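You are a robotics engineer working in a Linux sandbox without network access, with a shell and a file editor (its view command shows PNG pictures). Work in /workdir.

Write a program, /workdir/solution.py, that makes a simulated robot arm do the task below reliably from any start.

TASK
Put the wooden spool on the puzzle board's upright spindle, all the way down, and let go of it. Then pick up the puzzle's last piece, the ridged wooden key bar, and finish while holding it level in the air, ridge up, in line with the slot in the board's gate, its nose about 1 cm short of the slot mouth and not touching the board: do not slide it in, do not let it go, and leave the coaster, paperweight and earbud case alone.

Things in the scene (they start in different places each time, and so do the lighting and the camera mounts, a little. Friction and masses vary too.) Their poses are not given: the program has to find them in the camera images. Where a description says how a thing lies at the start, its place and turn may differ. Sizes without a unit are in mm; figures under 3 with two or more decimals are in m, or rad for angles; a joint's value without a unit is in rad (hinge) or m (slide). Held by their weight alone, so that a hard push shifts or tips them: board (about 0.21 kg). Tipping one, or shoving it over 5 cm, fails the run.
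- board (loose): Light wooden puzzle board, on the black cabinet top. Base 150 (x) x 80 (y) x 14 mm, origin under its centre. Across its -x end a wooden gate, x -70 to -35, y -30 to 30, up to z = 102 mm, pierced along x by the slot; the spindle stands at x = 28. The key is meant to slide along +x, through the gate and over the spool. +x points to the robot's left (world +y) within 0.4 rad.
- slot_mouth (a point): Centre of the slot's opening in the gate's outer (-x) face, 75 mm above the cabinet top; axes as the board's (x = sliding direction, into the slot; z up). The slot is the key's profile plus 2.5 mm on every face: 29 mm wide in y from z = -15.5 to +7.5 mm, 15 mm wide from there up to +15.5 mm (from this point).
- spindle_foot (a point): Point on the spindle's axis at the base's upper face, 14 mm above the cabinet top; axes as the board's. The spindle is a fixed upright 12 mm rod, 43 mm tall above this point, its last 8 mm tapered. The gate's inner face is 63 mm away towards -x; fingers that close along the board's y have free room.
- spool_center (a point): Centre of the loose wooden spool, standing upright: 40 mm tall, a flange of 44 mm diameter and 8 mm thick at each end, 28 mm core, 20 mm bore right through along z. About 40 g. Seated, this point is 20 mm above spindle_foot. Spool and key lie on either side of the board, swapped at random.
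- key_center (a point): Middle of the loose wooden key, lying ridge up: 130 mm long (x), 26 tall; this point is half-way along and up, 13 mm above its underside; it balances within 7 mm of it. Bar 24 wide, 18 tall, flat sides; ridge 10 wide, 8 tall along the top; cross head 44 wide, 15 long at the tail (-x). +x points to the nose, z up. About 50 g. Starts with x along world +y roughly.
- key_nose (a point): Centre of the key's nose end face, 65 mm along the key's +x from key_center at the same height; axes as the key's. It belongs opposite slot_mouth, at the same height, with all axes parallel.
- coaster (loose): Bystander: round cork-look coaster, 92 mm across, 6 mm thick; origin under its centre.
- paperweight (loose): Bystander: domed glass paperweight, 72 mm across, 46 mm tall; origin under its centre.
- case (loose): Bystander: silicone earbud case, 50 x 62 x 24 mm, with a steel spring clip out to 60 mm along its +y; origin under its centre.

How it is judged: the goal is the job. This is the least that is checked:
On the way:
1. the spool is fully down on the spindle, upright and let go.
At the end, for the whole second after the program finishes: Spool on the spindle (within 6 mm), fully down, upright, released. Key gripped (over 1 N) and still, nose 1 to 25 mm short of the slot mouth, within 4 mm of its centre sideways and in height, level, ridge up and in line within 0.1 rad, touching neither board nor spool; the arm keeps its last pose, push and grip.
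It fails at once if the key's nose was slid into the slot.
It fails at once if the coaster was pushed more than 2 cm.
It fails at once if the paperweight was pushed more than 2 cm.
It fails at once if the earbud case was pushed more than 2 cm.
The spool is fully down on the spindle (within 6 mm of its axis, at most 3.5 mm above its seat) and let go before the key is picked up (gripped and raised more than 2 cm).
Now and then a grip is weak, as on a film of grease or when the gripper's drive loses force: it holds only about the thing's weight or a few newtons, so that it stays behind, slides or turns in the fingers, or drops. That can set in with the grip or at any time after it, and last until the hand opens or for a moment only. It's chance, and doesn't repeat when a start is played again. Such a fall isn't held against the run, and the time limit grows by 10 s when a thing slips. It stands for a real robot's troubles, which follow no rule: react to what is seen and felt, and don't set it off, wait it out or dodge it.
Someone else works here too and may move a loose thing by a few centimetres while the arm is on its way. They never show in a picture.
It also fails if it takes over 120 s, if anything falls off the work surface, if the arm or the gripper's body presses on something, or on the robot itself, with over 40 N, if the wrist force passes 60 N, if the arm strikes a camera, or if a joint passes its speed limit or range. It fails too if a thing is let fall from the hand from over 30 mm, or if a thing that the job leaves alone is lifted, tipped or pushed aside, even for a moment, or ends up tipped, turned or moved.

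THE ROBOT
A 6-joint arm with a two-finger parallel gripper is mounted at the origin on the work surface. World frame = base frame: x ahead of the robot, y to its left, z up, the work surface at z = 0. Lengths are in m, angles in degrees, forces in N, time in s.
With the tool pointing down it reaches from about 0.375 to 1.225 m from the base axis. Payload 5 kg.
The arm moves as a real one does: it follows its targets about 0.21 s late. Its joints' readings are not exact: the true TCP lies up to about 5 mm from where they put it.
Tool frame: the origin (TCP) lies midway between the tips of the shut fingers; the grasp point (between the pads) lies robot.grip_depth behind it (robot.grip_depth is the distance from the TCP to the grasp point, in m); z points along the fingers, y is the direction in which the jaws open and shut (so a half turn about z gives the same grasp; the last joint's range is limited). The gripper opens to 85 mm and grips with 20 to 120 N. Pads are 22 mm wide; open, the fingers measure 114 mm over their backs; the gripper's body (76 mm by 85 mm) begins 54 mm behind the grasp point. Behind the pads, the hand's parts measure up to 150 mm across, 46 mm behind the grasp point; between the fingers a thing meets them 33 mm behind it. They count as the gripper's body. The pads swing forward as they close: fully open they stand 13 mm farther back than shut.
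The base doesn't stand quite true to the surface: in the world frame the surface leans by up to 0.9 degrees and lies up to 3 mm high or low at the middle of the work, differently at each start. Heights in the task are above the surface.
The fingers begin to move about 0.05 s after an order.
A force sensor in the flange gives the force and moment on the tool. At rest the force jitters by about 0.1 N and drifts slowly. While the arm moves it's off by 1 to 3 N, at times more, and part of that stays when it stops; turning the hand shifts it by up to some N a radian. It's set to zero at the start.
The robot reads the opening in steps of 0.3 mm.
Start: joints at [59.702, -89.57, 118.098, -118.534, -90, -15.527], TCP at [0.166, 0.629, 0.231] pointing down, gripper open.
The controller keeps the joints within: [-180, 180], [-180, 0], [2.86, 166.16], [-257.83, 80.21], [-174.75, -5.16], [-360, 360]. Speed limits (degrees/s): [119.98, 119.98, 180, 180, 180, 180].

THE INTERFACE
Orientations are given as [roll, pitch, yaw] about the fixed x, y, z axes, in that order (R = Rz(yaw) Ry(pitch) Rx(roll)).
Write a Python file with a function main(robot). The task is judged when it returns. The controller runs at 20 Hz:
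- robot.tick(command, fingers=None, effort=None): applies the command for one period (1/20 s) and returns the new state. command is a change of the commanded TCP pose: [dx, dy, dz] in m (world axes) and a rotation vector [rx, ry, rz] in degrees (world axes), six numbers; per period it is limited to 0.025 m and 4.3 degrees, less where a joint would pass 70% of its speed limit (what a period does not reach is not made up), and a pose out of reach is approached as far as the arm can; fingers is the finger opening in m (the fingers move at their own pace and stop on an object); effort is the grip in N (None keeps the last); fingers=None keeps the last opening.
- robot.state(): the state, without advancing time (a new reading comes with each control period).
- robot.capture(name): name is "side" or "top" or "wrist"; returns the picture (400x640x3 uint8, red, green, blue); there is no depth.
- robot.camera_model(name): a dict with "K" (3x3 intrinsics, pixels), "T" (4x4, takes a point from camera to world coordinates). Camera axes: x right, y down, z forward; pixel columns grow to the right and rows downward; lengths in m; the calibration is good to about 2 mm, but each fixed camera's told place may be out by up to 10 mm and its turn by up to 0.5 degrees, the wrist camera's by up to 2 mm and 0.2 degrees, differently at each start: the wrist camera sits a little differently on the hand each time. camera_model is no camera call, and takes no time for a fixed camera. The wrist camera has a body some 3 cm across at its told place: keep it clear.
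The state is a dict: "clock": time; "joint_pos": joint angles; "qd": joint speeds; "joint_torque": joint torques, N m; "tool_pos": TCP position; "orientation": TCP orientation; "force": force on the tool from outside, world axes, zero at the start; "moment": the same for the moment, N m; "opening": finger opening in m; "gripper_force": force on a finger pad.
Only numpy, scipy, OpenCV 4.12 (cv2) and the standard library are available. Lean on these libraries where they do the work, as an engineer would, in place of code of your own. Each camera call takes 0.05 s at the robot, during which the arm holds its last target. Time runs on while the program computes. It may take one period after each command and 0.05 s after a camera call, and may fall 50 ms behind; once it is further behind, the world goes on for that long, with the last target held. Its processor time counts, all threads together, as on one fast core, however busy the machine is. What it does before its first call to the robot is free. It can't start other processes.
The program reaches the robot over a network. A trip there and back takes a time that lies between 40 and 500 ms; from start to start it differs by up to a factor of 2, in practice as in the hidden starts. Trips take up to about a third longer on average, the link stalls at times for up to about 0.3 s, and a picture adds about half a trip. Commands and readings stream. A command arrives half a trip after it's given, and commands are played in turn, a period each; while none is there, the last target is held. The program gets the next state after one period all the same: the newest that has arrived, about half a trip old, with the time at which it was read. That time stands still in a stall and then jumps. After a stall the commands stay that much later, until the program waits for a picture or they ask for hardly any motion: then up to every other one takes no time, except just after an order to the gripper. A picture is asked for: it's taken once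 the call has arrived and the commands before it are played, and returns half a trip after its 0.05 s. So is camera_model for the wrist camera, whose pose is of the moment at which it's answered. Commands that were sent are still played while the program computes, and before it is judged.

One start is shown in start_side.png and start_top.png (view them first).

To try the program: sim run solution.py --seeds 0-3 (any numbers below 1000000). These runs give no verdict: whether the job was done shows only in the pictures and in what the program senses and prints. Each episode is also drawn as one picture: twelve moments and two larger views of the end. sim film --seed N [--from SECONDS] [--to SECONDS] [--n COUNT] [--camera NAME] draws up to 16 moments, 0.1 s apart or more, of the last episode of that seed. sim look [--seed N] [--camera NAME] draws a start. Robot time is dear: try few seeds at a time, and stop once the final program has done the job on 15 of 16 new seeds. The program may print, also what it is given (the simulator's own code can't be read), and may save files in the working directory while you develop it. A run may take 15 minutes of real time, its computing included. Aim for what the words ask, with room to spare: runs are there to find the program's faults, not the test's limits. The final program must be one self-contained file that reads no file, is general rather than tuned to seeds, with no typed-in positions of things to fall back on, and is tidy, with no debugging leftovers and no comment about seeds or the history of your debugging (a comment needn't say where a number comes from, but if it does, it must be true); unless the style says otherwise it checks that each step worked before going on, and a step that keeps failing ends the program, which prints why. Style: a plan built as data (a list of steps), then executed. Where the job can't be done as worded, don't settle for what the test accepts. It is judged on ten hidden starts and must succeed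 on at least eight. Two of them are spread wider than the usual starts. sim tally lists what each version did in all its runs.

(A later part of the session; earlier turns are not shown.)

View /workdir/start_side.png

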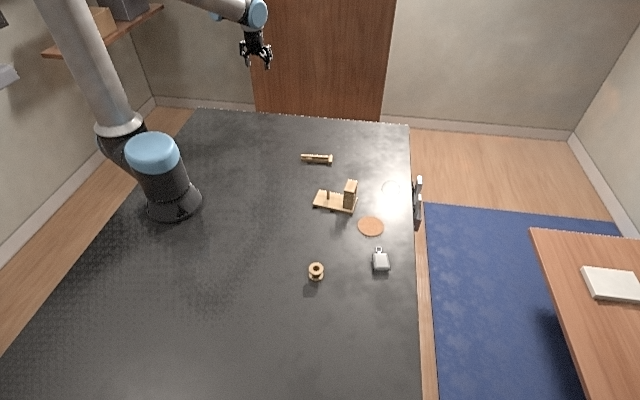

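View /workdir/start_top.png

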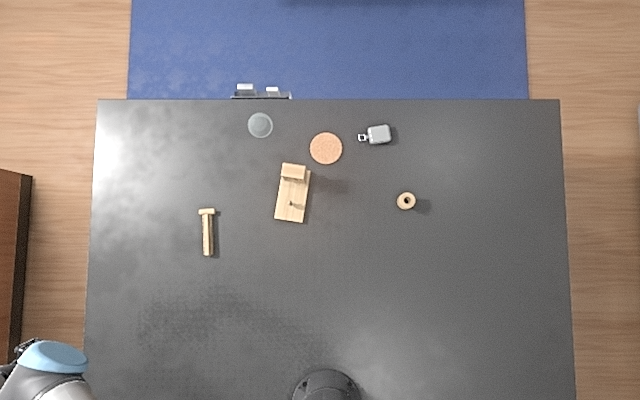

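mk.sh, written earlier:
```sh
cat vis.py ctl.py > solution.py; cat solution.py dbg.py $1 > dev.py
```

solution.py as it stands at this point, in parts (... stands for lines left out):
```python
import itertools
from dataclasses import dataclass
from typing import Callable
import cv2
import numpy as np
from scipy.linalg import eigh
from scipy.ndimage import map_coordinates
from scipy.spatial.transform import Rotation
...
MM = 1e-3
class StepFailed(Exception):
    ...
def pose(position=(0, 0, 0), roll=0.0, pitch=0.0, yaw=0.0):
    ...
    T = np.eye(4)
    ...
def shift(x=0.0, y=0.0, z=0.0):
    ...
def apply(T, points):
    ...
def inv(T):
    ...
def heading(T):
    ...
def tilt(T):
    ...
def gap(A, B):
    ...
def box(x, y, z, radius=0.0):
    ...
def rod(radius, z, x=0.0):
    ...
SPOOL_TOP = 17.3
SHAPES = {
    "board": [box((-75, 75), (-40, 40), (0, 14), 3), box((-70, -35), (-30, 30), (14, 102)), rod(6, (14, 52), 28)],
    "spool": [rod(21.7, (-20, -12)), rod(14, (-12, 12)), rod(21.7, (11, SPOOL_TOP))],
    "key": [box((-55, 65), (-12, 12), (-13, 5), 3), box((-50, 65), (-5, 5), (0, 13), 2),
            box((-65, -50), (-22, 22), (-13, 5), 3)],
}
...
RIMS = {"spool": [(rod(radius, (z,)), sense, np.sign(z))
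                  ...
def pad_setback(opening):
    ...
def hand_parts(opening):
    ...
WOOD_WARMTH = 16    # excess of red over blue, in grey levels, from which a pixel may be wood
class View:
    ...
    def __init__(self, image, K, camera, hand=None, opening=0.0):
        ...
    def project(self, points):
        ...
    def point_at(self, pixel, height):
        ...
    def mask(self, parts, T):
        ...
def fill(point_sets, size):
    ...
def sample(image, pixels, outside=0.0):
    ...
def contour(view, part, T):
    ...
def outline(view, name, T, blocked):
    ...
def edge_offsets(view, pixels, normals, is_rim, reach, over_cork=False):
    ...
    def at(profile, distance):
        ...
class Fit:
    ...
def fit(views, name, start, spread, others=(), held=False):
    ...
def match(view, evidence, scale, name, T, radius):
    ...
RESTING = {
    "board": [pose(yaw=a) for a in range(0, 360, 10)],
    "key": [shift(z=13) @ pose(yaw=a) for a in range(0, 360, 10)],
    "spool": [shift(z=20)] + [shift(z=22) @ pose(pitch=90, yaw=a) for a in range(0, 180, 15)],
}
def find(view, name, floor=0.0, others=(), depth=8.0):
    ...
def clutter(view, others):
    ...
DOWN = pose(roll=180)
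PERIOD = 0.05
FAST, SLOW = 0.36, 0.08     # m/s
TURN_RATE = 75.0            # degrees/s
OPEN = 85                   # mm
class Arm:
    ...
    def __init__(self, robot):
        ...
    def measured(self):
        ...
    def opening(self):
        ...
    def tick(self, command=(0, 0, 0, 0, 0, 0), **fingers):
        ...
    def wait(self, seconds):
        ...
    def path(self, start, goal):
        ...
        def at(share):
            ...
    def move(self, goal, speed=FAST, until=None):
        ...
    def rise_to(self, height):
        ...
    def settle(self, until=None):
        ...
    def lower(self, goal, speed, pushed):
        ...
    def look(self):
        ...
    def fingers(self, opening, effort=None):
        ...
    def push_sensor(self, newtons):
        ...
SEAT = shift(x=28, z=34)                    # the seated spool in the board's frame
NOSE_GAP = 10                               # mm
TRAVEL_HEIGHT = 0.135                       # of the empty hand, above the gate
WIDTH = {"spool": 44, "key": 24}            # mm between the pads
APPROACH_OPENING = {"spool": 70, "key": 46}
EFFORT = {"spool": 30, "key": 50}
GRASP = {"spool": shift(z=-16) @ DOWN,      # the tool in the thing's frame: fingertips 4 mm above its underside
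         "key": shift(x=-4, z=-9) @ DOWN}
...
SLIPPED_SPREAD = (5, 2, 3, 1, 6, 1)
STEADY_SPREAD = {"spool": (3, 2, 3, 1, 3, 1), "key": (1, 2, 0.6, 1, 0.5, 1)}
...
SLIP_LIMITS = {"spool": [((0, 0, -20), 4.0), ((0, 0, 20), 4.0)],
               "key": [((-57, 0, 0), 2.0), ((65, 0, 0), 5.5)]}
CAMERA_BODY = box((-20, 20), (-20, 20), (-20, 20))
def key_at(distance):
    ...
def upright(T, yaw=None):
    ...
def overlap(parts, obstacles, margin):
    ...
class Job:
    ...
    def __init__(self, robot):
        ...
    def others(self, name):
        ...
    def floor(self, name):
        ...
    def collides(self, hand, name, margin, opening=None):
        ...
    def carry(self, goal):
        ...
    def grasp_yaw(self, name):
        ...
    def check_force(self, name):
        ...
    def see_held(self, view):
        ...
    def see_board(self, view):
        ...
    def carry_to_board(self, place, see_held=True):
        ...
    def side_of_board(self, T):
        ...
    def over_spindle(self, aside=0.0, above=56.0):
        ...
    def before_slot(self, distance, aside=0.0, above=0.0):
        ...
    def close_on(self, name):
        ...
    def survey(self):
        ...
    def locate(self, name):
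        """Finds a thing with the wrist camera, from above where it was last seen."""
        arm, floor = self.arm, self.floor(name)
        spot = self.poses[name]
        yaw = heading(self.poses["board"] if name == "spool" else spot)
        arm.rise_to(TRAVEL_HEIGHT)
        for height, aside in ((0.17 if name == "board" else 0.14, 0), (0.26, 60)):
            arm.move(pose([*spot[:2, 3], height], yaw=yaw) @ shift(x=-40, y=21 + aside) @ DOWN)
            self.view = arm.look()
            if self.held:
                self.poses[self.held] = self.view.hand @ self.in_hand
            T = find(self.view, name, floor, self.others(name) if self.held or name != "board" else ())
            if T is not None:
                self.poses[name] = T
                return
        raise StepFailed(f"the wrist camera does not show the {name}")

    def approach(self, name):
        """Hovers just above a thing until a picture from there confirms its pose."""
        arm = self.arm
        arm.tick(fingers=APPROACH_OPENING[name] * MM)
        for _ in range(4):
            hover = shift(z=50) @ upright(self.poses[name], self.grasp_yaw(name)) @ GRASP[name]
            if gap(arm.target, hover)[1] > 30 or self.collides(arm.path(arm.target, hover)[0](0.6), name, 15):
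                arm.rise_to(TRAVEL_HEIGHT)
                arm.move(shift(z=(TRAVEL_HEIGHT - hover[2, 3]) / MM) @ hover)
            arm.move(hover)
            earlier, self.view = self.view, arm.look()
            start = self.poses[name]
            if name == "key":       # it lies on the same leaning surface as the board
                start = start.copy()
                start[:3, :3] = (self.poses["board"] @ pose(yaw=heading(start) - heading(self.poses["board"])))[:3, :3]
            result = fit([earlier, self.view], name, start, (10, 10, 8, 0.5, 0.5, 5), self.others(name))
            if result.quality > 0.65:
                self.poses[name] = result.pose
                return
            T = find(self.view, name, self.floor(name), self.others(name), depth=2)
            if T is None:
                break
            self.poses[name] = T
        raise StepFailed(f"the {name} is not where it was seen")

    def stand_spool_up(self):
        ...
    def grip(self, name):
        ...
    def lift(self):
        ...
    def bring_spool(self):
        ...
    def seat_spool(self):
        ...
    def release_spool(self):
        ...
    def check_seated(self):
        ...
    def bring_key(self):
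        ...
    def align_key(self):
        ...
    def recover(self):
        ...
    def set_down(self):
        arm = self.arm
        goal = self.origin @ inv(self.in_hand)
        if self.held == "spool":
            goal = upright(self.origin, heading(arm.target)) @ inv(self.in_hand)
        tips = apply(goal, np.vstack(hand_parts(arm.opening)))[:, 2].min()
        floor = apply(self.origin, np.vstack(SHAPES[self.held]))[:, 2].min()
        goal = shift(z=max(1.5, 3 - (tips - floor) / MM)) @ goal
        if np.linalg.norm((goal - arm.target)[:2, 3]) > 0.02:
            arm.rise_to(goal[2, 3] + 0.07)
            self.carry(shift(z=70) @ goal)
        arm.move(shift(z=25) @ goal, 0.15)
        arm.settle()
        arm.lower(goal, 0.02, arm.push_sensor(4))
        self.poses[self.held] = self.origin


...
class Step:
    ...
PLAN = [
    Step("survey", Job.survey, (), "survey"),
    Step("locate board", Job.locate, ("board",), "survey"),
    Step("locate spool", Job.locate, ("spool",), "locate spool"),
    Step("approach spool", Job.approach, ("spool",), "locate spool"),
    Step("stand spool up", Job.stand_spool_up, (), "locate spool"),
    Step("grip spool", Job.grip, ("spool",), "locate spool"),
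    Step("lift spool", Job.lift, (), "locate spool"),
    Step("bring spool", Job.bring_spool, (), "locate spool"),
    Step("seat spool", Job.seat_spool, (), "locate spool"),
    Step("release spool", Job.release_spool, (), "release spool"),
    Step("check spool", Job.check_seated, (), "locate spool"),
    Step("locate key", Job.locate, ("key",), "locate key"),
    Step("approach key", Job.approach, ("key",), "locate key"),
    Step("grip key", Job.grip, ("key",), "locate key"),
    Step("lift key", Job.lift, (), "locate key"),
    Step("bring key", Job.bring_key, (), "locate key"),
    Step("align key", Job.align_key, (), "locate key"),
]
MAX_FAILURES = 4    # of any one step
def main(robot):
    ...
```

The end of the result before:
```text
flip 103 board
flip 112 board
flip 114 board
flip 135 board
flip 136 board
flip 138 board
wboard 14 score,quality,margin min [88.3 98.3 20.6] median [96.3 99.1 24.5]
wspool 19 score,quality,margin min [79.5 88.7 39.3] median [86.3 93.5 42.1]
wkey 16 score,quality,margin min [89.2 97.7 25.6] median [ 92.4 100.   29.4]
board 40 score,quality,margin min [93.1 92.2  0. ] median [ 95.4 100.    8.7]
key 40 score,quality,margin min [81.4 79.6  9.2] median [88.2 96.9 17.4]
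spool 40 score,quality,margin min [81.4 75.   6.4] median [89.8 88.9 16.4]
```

```bash
cd /workdir; python3 - <<'E'
s=open('ctl.py').read()
def rep(a,b):
    global s
    assert a in s,a
    s=s.replace(a,b)
rep("""        arm.rise_to(TRAVEL_HEIGHT)
        for height, aside in ((0.17 if name == "board" else 0.14, 0), (0.26, 60)):
""","""        first = (0.14, 0)
        if name == "board":     # from straight above its two ends look alike, so look from a little aside
            first = (0.17, 50)
            yaw += 180 * (spot[:2, 0] @ spot[:2, 3] > 0)
        arm.rise_to(TRAVEL_HEIGHT)
        for height, aside in (first, (0.26, 80)):
""")
open('ctl.py','w').write(s)
E
cat > sum.sh <<'E'
grep -E "^seed.*(ran|fail|rror)|peaks|DIR| s, |Done|Giving|seat spool|align|check|rror|fail|setting" $1 | cut -c1-250
E
sh mk.sh; sim run dev.py --seeds 123,127,112,103 > d/log2;  cut -c1-220 d/log2
```

```text
seed 123: ran (42.46 s, 0.9 s of it while the program computed)
  peaks (forces smoothed over 0.04 s; joint_speed as a share of its limit): {'wrist_N': 16.07, 'joint_speed': 0.49}; upsets: ['spool was moved 18 mm at 4.0 s']
  printed:
    DIR runs/596
      0.0 survey:  b1:0.89
      4.7 locate board: [508.6  66.4   7.6  -0.2  -0.2 165.8] b2:0.96
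      7.1 locate spool: [ 650.3 -206.7   23.     0.2   -0.     2.3] s3:0.94
      8.9 approach spool: [ 650.1 -206.2   23.8    0.3   -0.1    1.3] s4:0.91
      8.9 stand spool up:  
     11.8 grip spool: hand [   0.    -0.    16.     0.3   -0.1 -164.5] o=43.0 g=30 
     13.7 lift spool: hand [   0.9    0.4   17.6    0.6    0.6 -164.4] o=43.0 g=30 s5:0.94 s5:0.94
     17.5 bring spool: hand [   0.7    0.4   17.4    0.6    0.5 -164.4] o=43.0 g=30 rel [  29.8   -0.9   89.2    0.4    0.4 -164.3] B[510.9  67.1   7.1  -0.1  -0.1 165.4] s6:0.94 s6:0.94 b6:0.95 b7:0.90
     22.8 seat spool: hand [   0.7    0.4   17.4    0.6    0.5 -164.4] o=43.0 g=31 rel [  27.9   -0.    35.1    0.4    0.4 -164.4] B[510.9  67.1   7.1  -0.1  -0.1 165.4] F[-2.4 -2.1  5.2] 
     24.3 release spool: [483.9  74.1  41.2  -0.1  -0.1 165.4] 
     26.2 check spool: [485.1  72.8  41.3  -0.1  -0.1 165.8] rel [25.5  2.3 33.7 -0.1 -0.  -0. ] B[510.4  68.8   7.6  -0.   -0.1 165.8] b8:1.00 s8:0.86
     28.4 locate key: [552.7 429.8  22.5  -0.2  -0.1 156.2] k9:0.99
     30.2 approach key: [552.8 429.7  22.2  -0.2  -0.4 156.2] k10:0.98
     33.2 grip key: hand [ 4.   0.   9.  -0.2 -0.4 -0. ] o=22.6 g=51 
     35.1 lift key: hand [ 3.7  0.3  8.7  0.  -0.5  0.1] o=22.6 g=50 k11:0.98 k11:0.99
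     39.4 bring key: hand [ 3.8  0.3  8.7  0.  -0.4  0.1] o=22.6 g=50 rel [-151.    -1.9   76.2   -0.     0.3   -0. ] B[508.6  66.    7.7   0.1  -0.2 166. ] k12:0.95 k12:0.93 b12:1.00 k13:0.93 k13:0.93 b13:1.00
     40.8 align key: hand [ 3.8  0.3  8.7 -0.  -0.5  0.1] o=22.6 g=50 rel [-144.9    0.1   75.3   -0.1    0.1    0.2] B[508.6  66.5   7.7   0.2  -0.4 165.9] k14:0.93 k14:0.93 b14:1.00
    Done after 40.8 s: spool seated, key held before the slot.
seed 127: ran (43.47 s, 0.93 s of it while the program computed)
  peaks (forces smoothed over 0.04 s; joint_speed as a share of its limit): {'wrist_N': 10.81, 'joint_speed': 0.5}
  printed:
    DIR runs/335
      0.0 survey:  b1:0.98
      4.8 locate board: [ 623.4    5.9    0.9    0.3    0.4 -160.9] b2:0.99
      7.7 locate spool: [508.7 385.2  20.4  -0.1   0.1  -1.5] s3:0.94
      9.4 approach spool: [508.7 385.3  21.1  -0.3   0.1  -2.5] s4:0.96
      9.4 stand spool up:  
     12.1 grip spool: hand [  0.    0.   16.   -0.3   0.1 158.4] o=43.0 g=30 
     14.0 lift spool: hand [ -0.1   0.9  15.8  -0.2   0.5 158.4] o=43.0 g=31 s5:0.99 s5:0.99
     17.9 bring spool: hand [ -0.    0.9  15.8  -0.5   0.6 158.4] o=43.0 g=31 rel [ 29.6  -0.9  90.3  -0.3   1.1 158.9] B[ 625.6    7.1    1.9    0.4    0.4 -161.5] s6:0.99 s6:0.99 b6:1.00 b7:0.94
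     24.1 seat spool: hand [ -0.    0.9  15.8  -0.5   0.6 158.4] o=43.0 g=32 rel [ 27.8   0.1  33.8  -0.3   1.1 158.4] B[ 625.6    7.1    1.9    0.4    0.4 -161.5] F[-1.2 -1.8  5.3] 
     25.4 release spool: [ 598.8   -1.7   35.7    0.4    0.4 -161.5] 
     27.5 check spool: [ 597.6   -1.5   33.3    0.4    0.6 -161. ] rel [25.5 -1.7 33.2  0.  -0.   0. ] B[ 622.7    5.1    0.5    0.4    0.7 -161. ] b8:1.00 s8:0.97
     29.7 locate key: [ 499.6 -320.9   13.4   -0.    -0.1  146.5] k9:1.00
     31.6 approach key: [ 500.3 -320.8   11.2   -0.6    0.7  146.6] k10:0.94
     34.3 grip key: hand [ 4.   0.   9.  -0.6  0.7 -0. ] o=22.6 g=50 
     36.2 lift key: hand [ 4.   0.9  9.1 -0.7  0.7 -0. ] o=22.6 g=49 k11:0.99 k11:1.00
     40.6 bring key: hand [ 4.1  0.9  8.8 -0.1  0.7  0.1] o=22.6 g=49 rel [-150.4    0.2   74.7    0.2    0.     0.2] B[ 623.7    7.4    0.5    0.3    0.5 -161. ] k12:0.98 k12:0.99 b12:0.97 k13:0.96 k13:0.96 b13:1.00
     41.9 align key: hand [ 4.1  0.9  8.8 -0.1  0.7  0.1] o=22.6 g=49 rel [-144.9   -0.8   75.    -0.     0.     0.2] B[ 623.9    7.     0.5    0.3    0.5 -161.2] k14:0.96 k14:0.96 b14:1.00
    Done after 41.9 s: spool seated, key held before the slot.
seed 112: ran (49.27 s, 1.03 s of it while the program computed)
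  peaks (forces smoothed over 0.04 s; joint_speed as a share of its limit): {'wrist_N': 17.85, 'joint_speed': 0.5}
  printed:
    DIR runs/177
      0.0 survey:  b1:0.85
      5.2 locate board: [456.2 -15.5  -0.5   0.3   0.5 158.3] b2:0.99
      7.8 locate spool: [444.9 195.5  18.8  -0.1  -0.1  -0.4] s3:0.94
     10.7 approach spool: [444.9 195.6  18.2  -0.3  -0.3  -0.8] s4:0.93
     10.7 stand spool up:  
     13.9 grip spool: hand [  0.    0.   16.   -0.3  -0.3 155.8] o=43.0 g=30 
     16.1 lift spool: hand [  0.1  -0.7  16.6  -0.2  -0.2 155.9] o=43.0 g=31 s5:0.96 s5:0.96
     20.1 bring spool: hand [ -0.2  -0.8  16.3  -0.   -0.1 155.8] o=43.0 g=31 rel [ 27.4  -1.3  90.    0.    0.5 155.7] B[456.6 -15.    0.8   0.3   0.5 158.1] s6:0.95 s6:0.95 b6:0.99 b7:1.00
     26.8 seat spool: hand [ -0.2  -0.8  16.3  -0.   -0.1 155.8] o=43.0 g=31 rel [ 27.9   0.   33.6   0.    0.5 155.8] B[456.6 -15.    0.8   0.3   0.5 158.1] F[-1.3  0.1  3.2] 
     28.4 release spool: [430.4  -4.3  34.6   0.3   0.5 158.1] 
     30.7 check spool: [428.5  -4.6  32.8   0.3   0.8 158.3] rel [28.  -2.3 33.2  0.1 -0.  -0. ] B[454.  -17.4  -0.    0.2   0.8 158.3] b8:1.00 s8:0.98
     33.6 locate key: [ 602.6 -152.5   15.7    0.    -0.  -121.1] k9:0.98
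     35.5 approach key: [ 602.2 -152.6   15.     0.5    0.1 -121.1] k10:0.97
     38.9 grip key: hand [ 4.   0.   9.   0.5  0.1 -0. ] o=22.6 g=49 
     40.9 lift key: hand [ 4.1 -0.9  8.8  0.6  0.   0.1] o=22.6 g=49 k11:0.99 k11:0.99
     46.0 bring key: hand [ 4.  -0.9  8.9  0.5  0.   0.1] o=22.6 g=49 rel [-150.     1.6   75.     0.2   -0.1    0.1] B[457.3 -14.1  -0.2  -0.3   0.8 158.1] k12:0.96 k12:0.95 b12:0.99 k13:0.98 k13:0.98 b13:0.97
     47.5 align key: hand [ 4.1 -0.9  8.9  0.5  0.   0.1] o=22.6 g=49 rel [-145.1   -0.4   74.6   -0.6   -0.1   -0.1] B[456.8 -15.5  -0.1   0.3   0.9 158.2] k14:1.00 k14:0.99 b14:1.00
    Done after 47.5 s: spool seated, key held before the slot.
seed 103: ran (41.93 s, 0.94 s of it while the program computed)
  peaks (forces smoothed over 0.04 s; joint_speed as a share of its limit): {'wrist_N': 13.64, 'joint_speed': 0.57}; upsets: ['spool was moved 18 mm at 2.8 s']
  printed:
    DIR runs/271
      0.0 survey:  b1:1.00
      4.8 locate board: [ 472.9  -67.9   -0.1    0.1    0.4 -163.2] b2:1.00
      7.4 locate spool: [492.  245.1  19.7   0.   -0.2  -2.3] s3:0.94
      9.2 approach spool: [492.2 244.3  19.8  -0.   -0.4  -3.3] s4:0.88
      9.2 stand spool up:  
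     11.9 grip spool: hand [  0.    0.   16.   -0.   -0.4 159.9] o=42.3 g=30 
     13.7 lift spool: hand [  0.3  -0.7  16.9   0.5  -0.6 160. ] o=42.3 g=30 s5:0.94 s5:0.94
     17.3 bring spool: hand [  0.3  -0.5  16.7   0.2  -0.9 159.9] o=42.3 g=30 rel [ 27.6  -0.8  90.    0.2  -0.6 160. ] B[ 474.6  -67.8    0.8    0.1    0.3 -163.7] s6:0.97 s6:0.97 b6:0.95 b7:0.94
     23.7 seat spool: hand [  0.3  -0.5  16.7   0.2  -0.9 159.9] o=42.3 g=31 rel [ 27.9   0.2  33.4   0.2  -0.6 159.9] B[ 474.6  -67.8    0.8    0.1    0.3 -163.7] F[-2.9  2.5  6. ] 
     25.2 release spool: [ 447.5  -75.6   34.6    0.1    0.3 -163.7] 
     27.2 check spool: [ 446.   -74.7   32.7    0.1    0.6 -163.5] rel [26.3 -1.8 33.5  0.  -0.  -0. ] B[ 472.1  -68.9   -0.6    0.     0.6 -163.5] b8:1.00 s8:1.00
     28.9 locate key: [ 481.1 -214.2   13.7   -0.    -0.  -157.6] k9:1.00
     30.7 approach key: [ 480.9 -214.5   12.5    0.     0.5 -157.6] k10:0.97
     33.5 grip key: hand [ 4.   0.   9.   0.   0.5 -0. ] o=22.6 g=49 
     35.3 lift key: hand [ 4.  -0.7  8.7  0.1  0.4 -0.1] o=22.6 g=49 k11:0.95 k11:0.97
     39.0 bring key: hand [ 4.2 -0.7  8.8  0.2  0.4 -0.1] o=22.6 g=49 rel [-150.4    0.3   74.5    0.    -0.1    0.1] B[ 473.5  -67.1   -1.    -0.     0.6 -163.3] k12:0.94 k12:0.96 b12:0.98 k13:0.94 k13:0.94 b13:0.96
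     40.3 align key: hand [ 4.2 -0.7  8.8  0.1  0.4 -0.1] o=22.6 g=49 rel [-145.1   -0.1   74.9   -0.     0.    -0.1] B[ 473.5  -67.4   -0.9   -0.     0.6 -163.3] k14:0.94 k14:0.94 b14:1.00
    Done after 40.3 s: spool seated, key held before the slot.
seed 103 drawn, picture: /workdir/pics/film_21_103.png
seed 112 drawn, picture: /workdir/pics/film_21_112.png
seed 123 drawn, picture: /workdir/pics/film_21_123.png
seed 127 drawn, picture: /workdir/pics/film_21_127.png
4 run
```

```bash
cd /workdir; python3 - <<'E'
s=open('ctl.py').read()
def rep(a,b):
    global s
    assert a in s,a
    s=s.replace(a,b)
rep("""        if self.held == "spool":
            goal = upright(self.origin, heading(arm.target)) @ inv(self.in_hand)
""","")
rep("""        arm.move(shift(z=25) @ goal, 0.15)
""","""        arm.move(shift(z=25) @ goal, 0.15)
        arm.tick(effort=20)     # so that the thing gives way if it lands early
""")
open('ctl.py','w').write(s)
E
cat > drop.py <<'E'
_main=main
class _R:
    def __init__(s,r): s.r=r; s.n={}; s.grip_depth=r.grip_depth
    def __getattr__(s,a): return getattr(s.r,a)
    def tick(s,c,**k):
        st=_D.get('step',''); n=s.n[st]=s.n.get(st,0)+1
        t={'bring spool':7,'bring key':40}.get(st)
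        if t and n==t: k=dict(fingers=(.054 if 'spool' in st else .034))
        if t and n==t+5: k=dict(fingers=0.)
        return s.r.tick(c,**k)
def main(robot): _main(_R(robot))
E
sh mk.sh drop.py; sim run dev.py --seeds 200-202 > d/log3;  cut -c1-200 d/log3
```

```text
seed 200: ran (98.5 s, 1.51 s of it while the program computed)
  peaks (forces smoothed over 0.04 s; joint_speed as a share of its limit): {'wrist_N': 7.71, 'joint_speed': 0.44}
  printed:
    DIR runs/632
      0.0 survey:  b1:0.98
      4.7 locate board: [651.   89.3   3.3   0.3   0.2 165.6] b2:0.99
      7.2 locate spool: [609.3 378.6  22.9  -0.1  -0.2  -0.9] s3:0.96
      8.9 approach spool: [609.3 378.7  24.3  -0.1  -0.4  -0.5] s4:0.90
      8.9 stand spool up:  
     11.7 grip spool: hand [   0.     0.    16.    -0.1   -0.4 -166.1] o=42.3 g=30 
     13.5 lift spool: hand [   0.3    0.8   16.6   -0.2   -0.4 -166.1] o=42.3 g=30 s5:0.89 s5:0.89
     14.6 bring spool: hand [   0.3    0.8   16.6   -0.2   -0.4 -166.1] o=30.6 g=0 rel [  52.6 -138.    91.     0.1   -0.3 -166.1] B[651.   89.3   3.3   0.3   0.2 165.6] 
    14.6 s, bring spool: the thing slipped out of the fingers
     16.9 locate spool: [ 577.2  358.4   28.6 -172.5   89.8  -41.1] s6:0.90
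     19.5 approach spool: [ 577.   360.5   25.1 -176.4   89.5  -44.4] s7:0.75
     34.2 stand spool up:  s8:0.93 s8:0.36 s8:0.34 s8:0.41 s8:0.39 s8:0.44 s8:0.41 s8:0.43
     36.9 grip spool: [577.8 357.8  22.9   0.1  -0.4  -3.2] 
    36.9 s, grip spool: the grip on the spool fell to 11 N
     39.8 locate spool: [577.8 355.8  22.4   0.   -0.2  -0.9] s10:0.97
     41.5 approach spool: [578.1 356.   21.3  -0.1  -0.6  -1.3] s11:0.92
     41.5 stand spool up:  
     44.3 grip spool: hand [   0.     0.    16.    -0.1   -0.6 -151.9] o=42.3 g=30 
     46.1 lift spool: hand [   1.3    0.7   18.6   -0.1   -0.7 -151.9] o=42.3 g=30 s12:0.90 s12:0.90
     49.7 bring spool: hand [   1.2    0.9   18.4    0.    -0.7 -152. ] o=42.6 g=18 rel [  27.1   -0.4   89.6    0.4   -0.7 -152.3] B[652.7  89.1   5.    0.4   0.1 165.5] s13:0.73 s13:0.64 s13:0.74 s1
     55.7 seat spool: hand [   1.2    0.9   18.4    0.    -0.7 -152. ] o=42.6 g=18 rel [  27.9   -0.    33.7    0.4   -0.8 -152. ] B[652.7  89.1   5.    0.4   0.1 165.5] F[-0.5 -0.5  2. ] 
     57.0 release spool: [625.6  96.4  39.    0.4   0.1 165.5] 
     59.1 check spool: [623.2  96.1  38.5   0.4   0.6 165.6] rel [27.  -0.8 34.7  0.   0.   0. ] B[649.4  88.2   4.    0.4   0.6 165.6] b15:0.99 s15:0.71
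     61.2 locate key: [ 522.9 -320.4   18.2   -0.    -0.1  154.4] k16:1.00
     63.2 approach key: [ 523.8 -320.1   15.6   -0.1    0.9  154.3] k17:0.97
     66.0 grip key: hand [ 4.   0.   9.  -0.1  0.9 -0. ] o=22.6 g=50 
     67.8 lift key: hand [3.8 0.7 8.8 0.4 1.  0. ] o=22.6 g=49 k18:0.97 k18:0.99
     71.0 bring key: hand [3.3 0.7 8.8 0.2 1.  0.1] o=14.3 g=0 rel [-137.8   72.5   76.5   -0.    -0.1    0. ] B[650.1  88.8   4.5   0.1   0.9 165.5] k19:0.95 k19:0.97 b19:0.99
    71.0 s, bring key: the thing slipped out of the fingers
     73.6 locate key: [707.9 -40.9  18.8  -0.1   0.  170.9] k20:0.98
     75.3 approach key: [707.9 -40.3  19.1   0.2   0.6 171. ] k21:0.99
     77.9 grip key: hand [ 4.  -0.   9.   0.2  0.6 -0. ] o=22.6 g=51 
     79.8 lift key: hand [2.5 0.8 6.7 0.3 1.2 0.2] o=22.6 g=50 k22:0.90
    79.8 s, lift key: the key has slipped in the fingers by 2 mm
     86.0 locate key: [706.6 -40.9  20.1   0.   -0.  171.1] k23:1.00
     87.7 approach key: [707.  -40.6  17.8  -0.    1.  171.1] k24:0.98
     90.6 grip key: hand [ 4.  0.  9. -0.  1. -0.] o=22.6 g=51 
     92.4 lift key: hand [3.3 0.8 8.8 0.3 1.2 0. ] o=22.6 g=50 k25:0.96 k25:0.97
     95.6 bring key: hand [4.3 0.8 9.  0.2 1.1 0.2] o=22.6 g=50 rel [-149.6    0.7   75.1   -0.3   -0.     0.1] B[650.9  89.1   4.6   0.    1.  165.5] k26:0.93 k26:0.94 b26:0.99 k27:1.00 k27:1.00 b27:
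     96.9 align key: hand [4.4 0.8 9.1 0.1 1.1 0.2] o=22.6 g=50 rel [-144.8   -0.3   75.2   -0.1    0.1    0. ] B[650.8  88.8   4.7   0.1   0.9 165.5] k28:0.98 k28:1.00 b28:1.00
    Done after 96.9 s: spool seated, key held before the slot.
seed 201: stopped at 80.48 s: the force at the wrist passed 60 N (80.48 s, 1.28 s of it while the program computed)
  peaks (forces smoothed over 0.04 s; joint_speed as a share of its limit): {'wrist_N': 65.78, 'joint_speed': 0.57}
  printed:
    DIR runs/252
      0.0 survey:  b1:0.98
      5.1 locate board: [ 599.8   20.2    0.    -0.3    0.3 -175.7] b2:0.99
      7.7 locate spool: [417.5 248.6  21.5   0.2  -0.1   0.4] s3:0.91
      9.6 approach spool: [418.  247.7  22.7   0.1  -0.2  -0.3] s4:0.78
      9.6 stand spool up:  
     12.5 grip spool: [418.  247.7  22.7   0.1  -0.2  -0.3] 
    12.5 s, grip spool: the grip on the spool fell to 2 N
     15.6 locate spool: [419.1 246.8  21.9   0.1  -0.1   0.5] s5:0.92
     17.4 approach spool: [419.3 247.2  20.    0.5  -0.2  -0.2] s6:0.92
     17.4 stand spool up:  
     20.4 grip spool: hand [  0.    0.   16.    0.5  -0.2 175.5] o=43.3 g=30 
     22.4 lift spool: hand [  0.3   0.5  17.3   0.7  -0.8 175.5] o=43.0 g=31 s7:0.97 s7:0.97
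     23.7 bring spool: hand [  0.3   0.5  17.3   0.7  -0.8 175.5] o=33.3 g=0 rel [  71.8 -134.4   90.6    0.4   -0.5  175.5] B[ 599.8   20.2    0.    -0.3    0.3 -175.7] 
    23.7 s, bring spool: the thing slipped out of the fingers
     26.1 locate spool: [ 439.9  149.5   30.4 -159.2   89.9  -86.6] s8:0.89
     28.1 approach spool: [ 438.   149.3   22.3 -160.9   89.9  -88.4] s9:0.67
     44.0 stand spool up:  s10:0.91 s10:0.32 s10:0.30 s10:0.32 s10:0.43 s10:0.34 s10:0.34 s10:0.40
     46.9 grip spool: hand [  0.    0.   16.    0.3  -0.2 175.1] o=43.0 g=29 
     48.8 lift spool: hand [  0.    0.3  15.9   0.4  -1.2 175.1] o=43.0 g=30 s12:0.90 s12:0.88
     52.3 bring spool: hand [  0.    0.6  15.8   0.2  -0.4 175.1] o=43.0 g=31 rel [ 29.3  -1.   90.   -0.1  -0.1 175.3] B[ 601.5   20.2    1.1   -0.3    0.3 -176. ] s13:0.87 s13:0.89 b13:0.95 b14:0.97
     58.6 seat spool: hand [  0.    0.6  15.8   0.2  -0.4 175.1] o=43.0 g=31 rel [ 27.8   0.   34.   -0.1  -0.1 175.1] B[ 601.5   20.2    1.1   -0.3    0.3 -176. ] F[-2.1 -0.7  6.1] 
     60.0 release spool: [ 573.4   18.1   34.9   -0.3    0.3 -176. ] 
     62.1 check spool: [ 573.2   18.7   33.5   -0.3    0.5 -175.6] rel [25.5 -2.5 32.6  0.1 -0.   0. ] B[ 599.1   18.4    1.1   -0.4    0.6 -175.6] b15:0.97 s15:0.94
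     64.1 locate key: [ 479.2 -236.    10.7   -0.    -0.1  167.2] k16:1.00
     66.1 approach key: [ 479.2 -236.    10.    -0.6    0.4  167.2] k17:0.98
     69.0 grip key: hand [ 4.   0.   9.  -0.6  0.4 -0. ] o=22.6 g=50 
     70.9 lift key: hand [ 3.7  0.5  8.8 -0.5  0.3 -0.2] o=22.6 g=49 k18:0.98 k18:0.98
     74.3 bring key: hand [ 3.7  0.4  8.7 -0.3  0.4 -0.1] o=14.3 g=0 rel [-148.8   57.6   75.3    0.     0.    -0. ] B[ 599.9   20.3    0.6   -0.6    0.6 -175.7] k19:1.00 k19:0.99 b19:0.97
    74.3 s, bring key: the thing slipped out of the fingers
     77.2 locate key: [ 738.2  -46.5   14.3   -0.1   -0.  -178. ] k20:1.00
     79.2 approach key: [ 738.   -46.4   13.5   -0.6    0.6 -177.9] k21:0.98
     80.3 grip key: [ 738.   -46.4   13.5   -0.6    0.6 -177.9] 
seed 202: ran (65.36 s, 1.21 s of it while the program computed)
  peaks (forces smoothed over 0.04 s; joint_speed as a share of its limit): {'wrist_N': 12.09, 'joint_speed': 0.53}
  printed:
    DIR runs/369
      0.0 survey:  b1:0.85
      4.6 locate board: [ 545.3   73.7    1.6   -0.2    0.2 -171.3] b2:1.00
      7.1 locate spool: [ 406.6 -313.2   20.     0.     0.     3. ] s3:0.94
      8.9 approach spool: [ 406.6 -313.1   20.5    0.2    0.1    3.5] s4:0.96
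      8.9 stand spool up:  
     11.6 grip spool: hand [ -0.    0.   16.    0.2   0.1 174.8] o=42.3 g=25 
     13.4 lift spool: hand [ -0.    1.   16.1   0.9   0.2 174.7] o=42.3 g=25 s5:0.99 s5:0.99
     14.5 bring spool: hand [ -0.    1.   16.1   0.9   0.2 174.7] o=28.3 g=0 rel [117.3 234.   90.4   0.7   0.4 174.7] B[ 545.3   73.7    1.6   -0.2    0.2 -171.3] 
    14.5 s, bring spool: the thing slipped out of the fingers
     17.6 locate spool: [ 421.  -282.1   19.9    0.2   -0.     1.4] s6:0.99
     21.8 approach spool: [ 418.6 -282.8   20.1    0.4    0.1   -0.8] s7:0.63 s7:0.98 s7:0.40 s7:0.45 s7:0.35 s7:0.39 s7:0.36 s7:0.40
     21.8 stand spool up:  
     24.4 grip spool: hand [   0.    -0.    16.     0.4    0.1 -129.6] o=43.0 g=30 
     26.3 lift spool: hand [   0.2    1.1   16.1    0.6    0.2 -129.5] o=43.0 g=30 s9:0.99 s9:0.99
     30.1 bring spool: hand [  -0.3    1.1   15.9    0.5   -0.9 -129.5] o=43.0 g=30 rel [  28.4   -0.8   89.     0.7   -0.8 -129.2] B[ 547.3   74.8    0.9   -0.     0.2 -171.5] s10:0.92 s10:0.92 b10:0
     35.6 seat spool: hand [  -0.3    1.1   15.9    0.5   -0.9 -129.5] o=43.0 g=31 rel [  27.8    0.1   34.4    0.6   -0.8 -129.5] B[ 547.3   74.8    0.9   -0.     0.2 -171.5] F[-2.5 -1.6  6.6] 
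     37.0 release spool: [ 519.5   70.6   34.8   -0.     0.2 -171.5] 
     38.9 check spool: [ 520.7   70.1   34.9    0.1    0.3 -171.2] rel [26.4  2.5 33.7 -0.1 -0.   0. ] B[ 546.5   76.5    1.3    0.1    0.3 -171.2] b12:0.99 s12:0.98
     40.6 locate key: [ 509.3  349.6   15.9    0.    -0.  -153.7] k13:1.00
     42.4 approach key: [ 509.3  349.7   15.     0.     0.2 -153.7] k14:1.00
     45.1 grip key: hand [ 4.   0.   9.   0.   0.2 -0. ] o=22.6 g=50 
     46.9 lift key: hand [ 3.9  1.   8.8  0.   0.  -0.1] o=22.6 g=49 k15:0.99 k15:0.99
     50.0 bring key: hand [ 3.8  0.9  9.   0.2  0.2 -0. ] o=12.0 g=0 rel [-151.1  -14.8   75.     0.     0.    -0. ] B[ 546.2   75.7    1.8    0.2    0.4 -171.1] k16:0.99 k16:0.99 b16:0.99
    50.0 s, bring key: the thing slipped out of the fingers
     52.5 locate key: [ 685.3  163.5   14.5    0.    -0.  -169.4] k17:1.00
     54.4 approach key: [ 685.2  163.6   13.8    0.     0.3 -169.5] k18:1.00
     57.2 grip key: hand [ 4.   0.   9.   0.   0.3 -0. ] o=22.6 g=51 
     59.0 lift key: hand [ 4.   0.9  8.8 -0.   0.   0.1] o=22.6 g=50 k19:1.00 k19:1.00
     62.6 bring key: hand [ 4.   1.   9.  -0.   0.2  0. ] o=22.6 g=50 rel [-150.7   -3.3   76.1   -0.1    0.2    0.2] B[ 546.    73.4    1.4    0.3    0.2 -171.3] k20:1.00 k20:1.00 b20:0.98 k21:1.00 k
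     63.8 align key: hand [ 4.1  1.   9.  -0.   0.2  0. ] o=22.6 g=50 rel [-144.7    0.8   75.3    0.     0.2   -0.1] B[ 545.9   74.     1.5    0.3    0.  -171.2] k22:1.00 k22:1.00 b22:1.00
    Done after 63.8 s: spool seated, key held before the slot.
seed 200 drawn, picture: /workdir/pics/film_24_200.png
seed 201 drawn, picture: /workdir/pics/film_24_201.png
seed 202 drawn, picture: /workdir/pics/film_24_202.png
3 run
```

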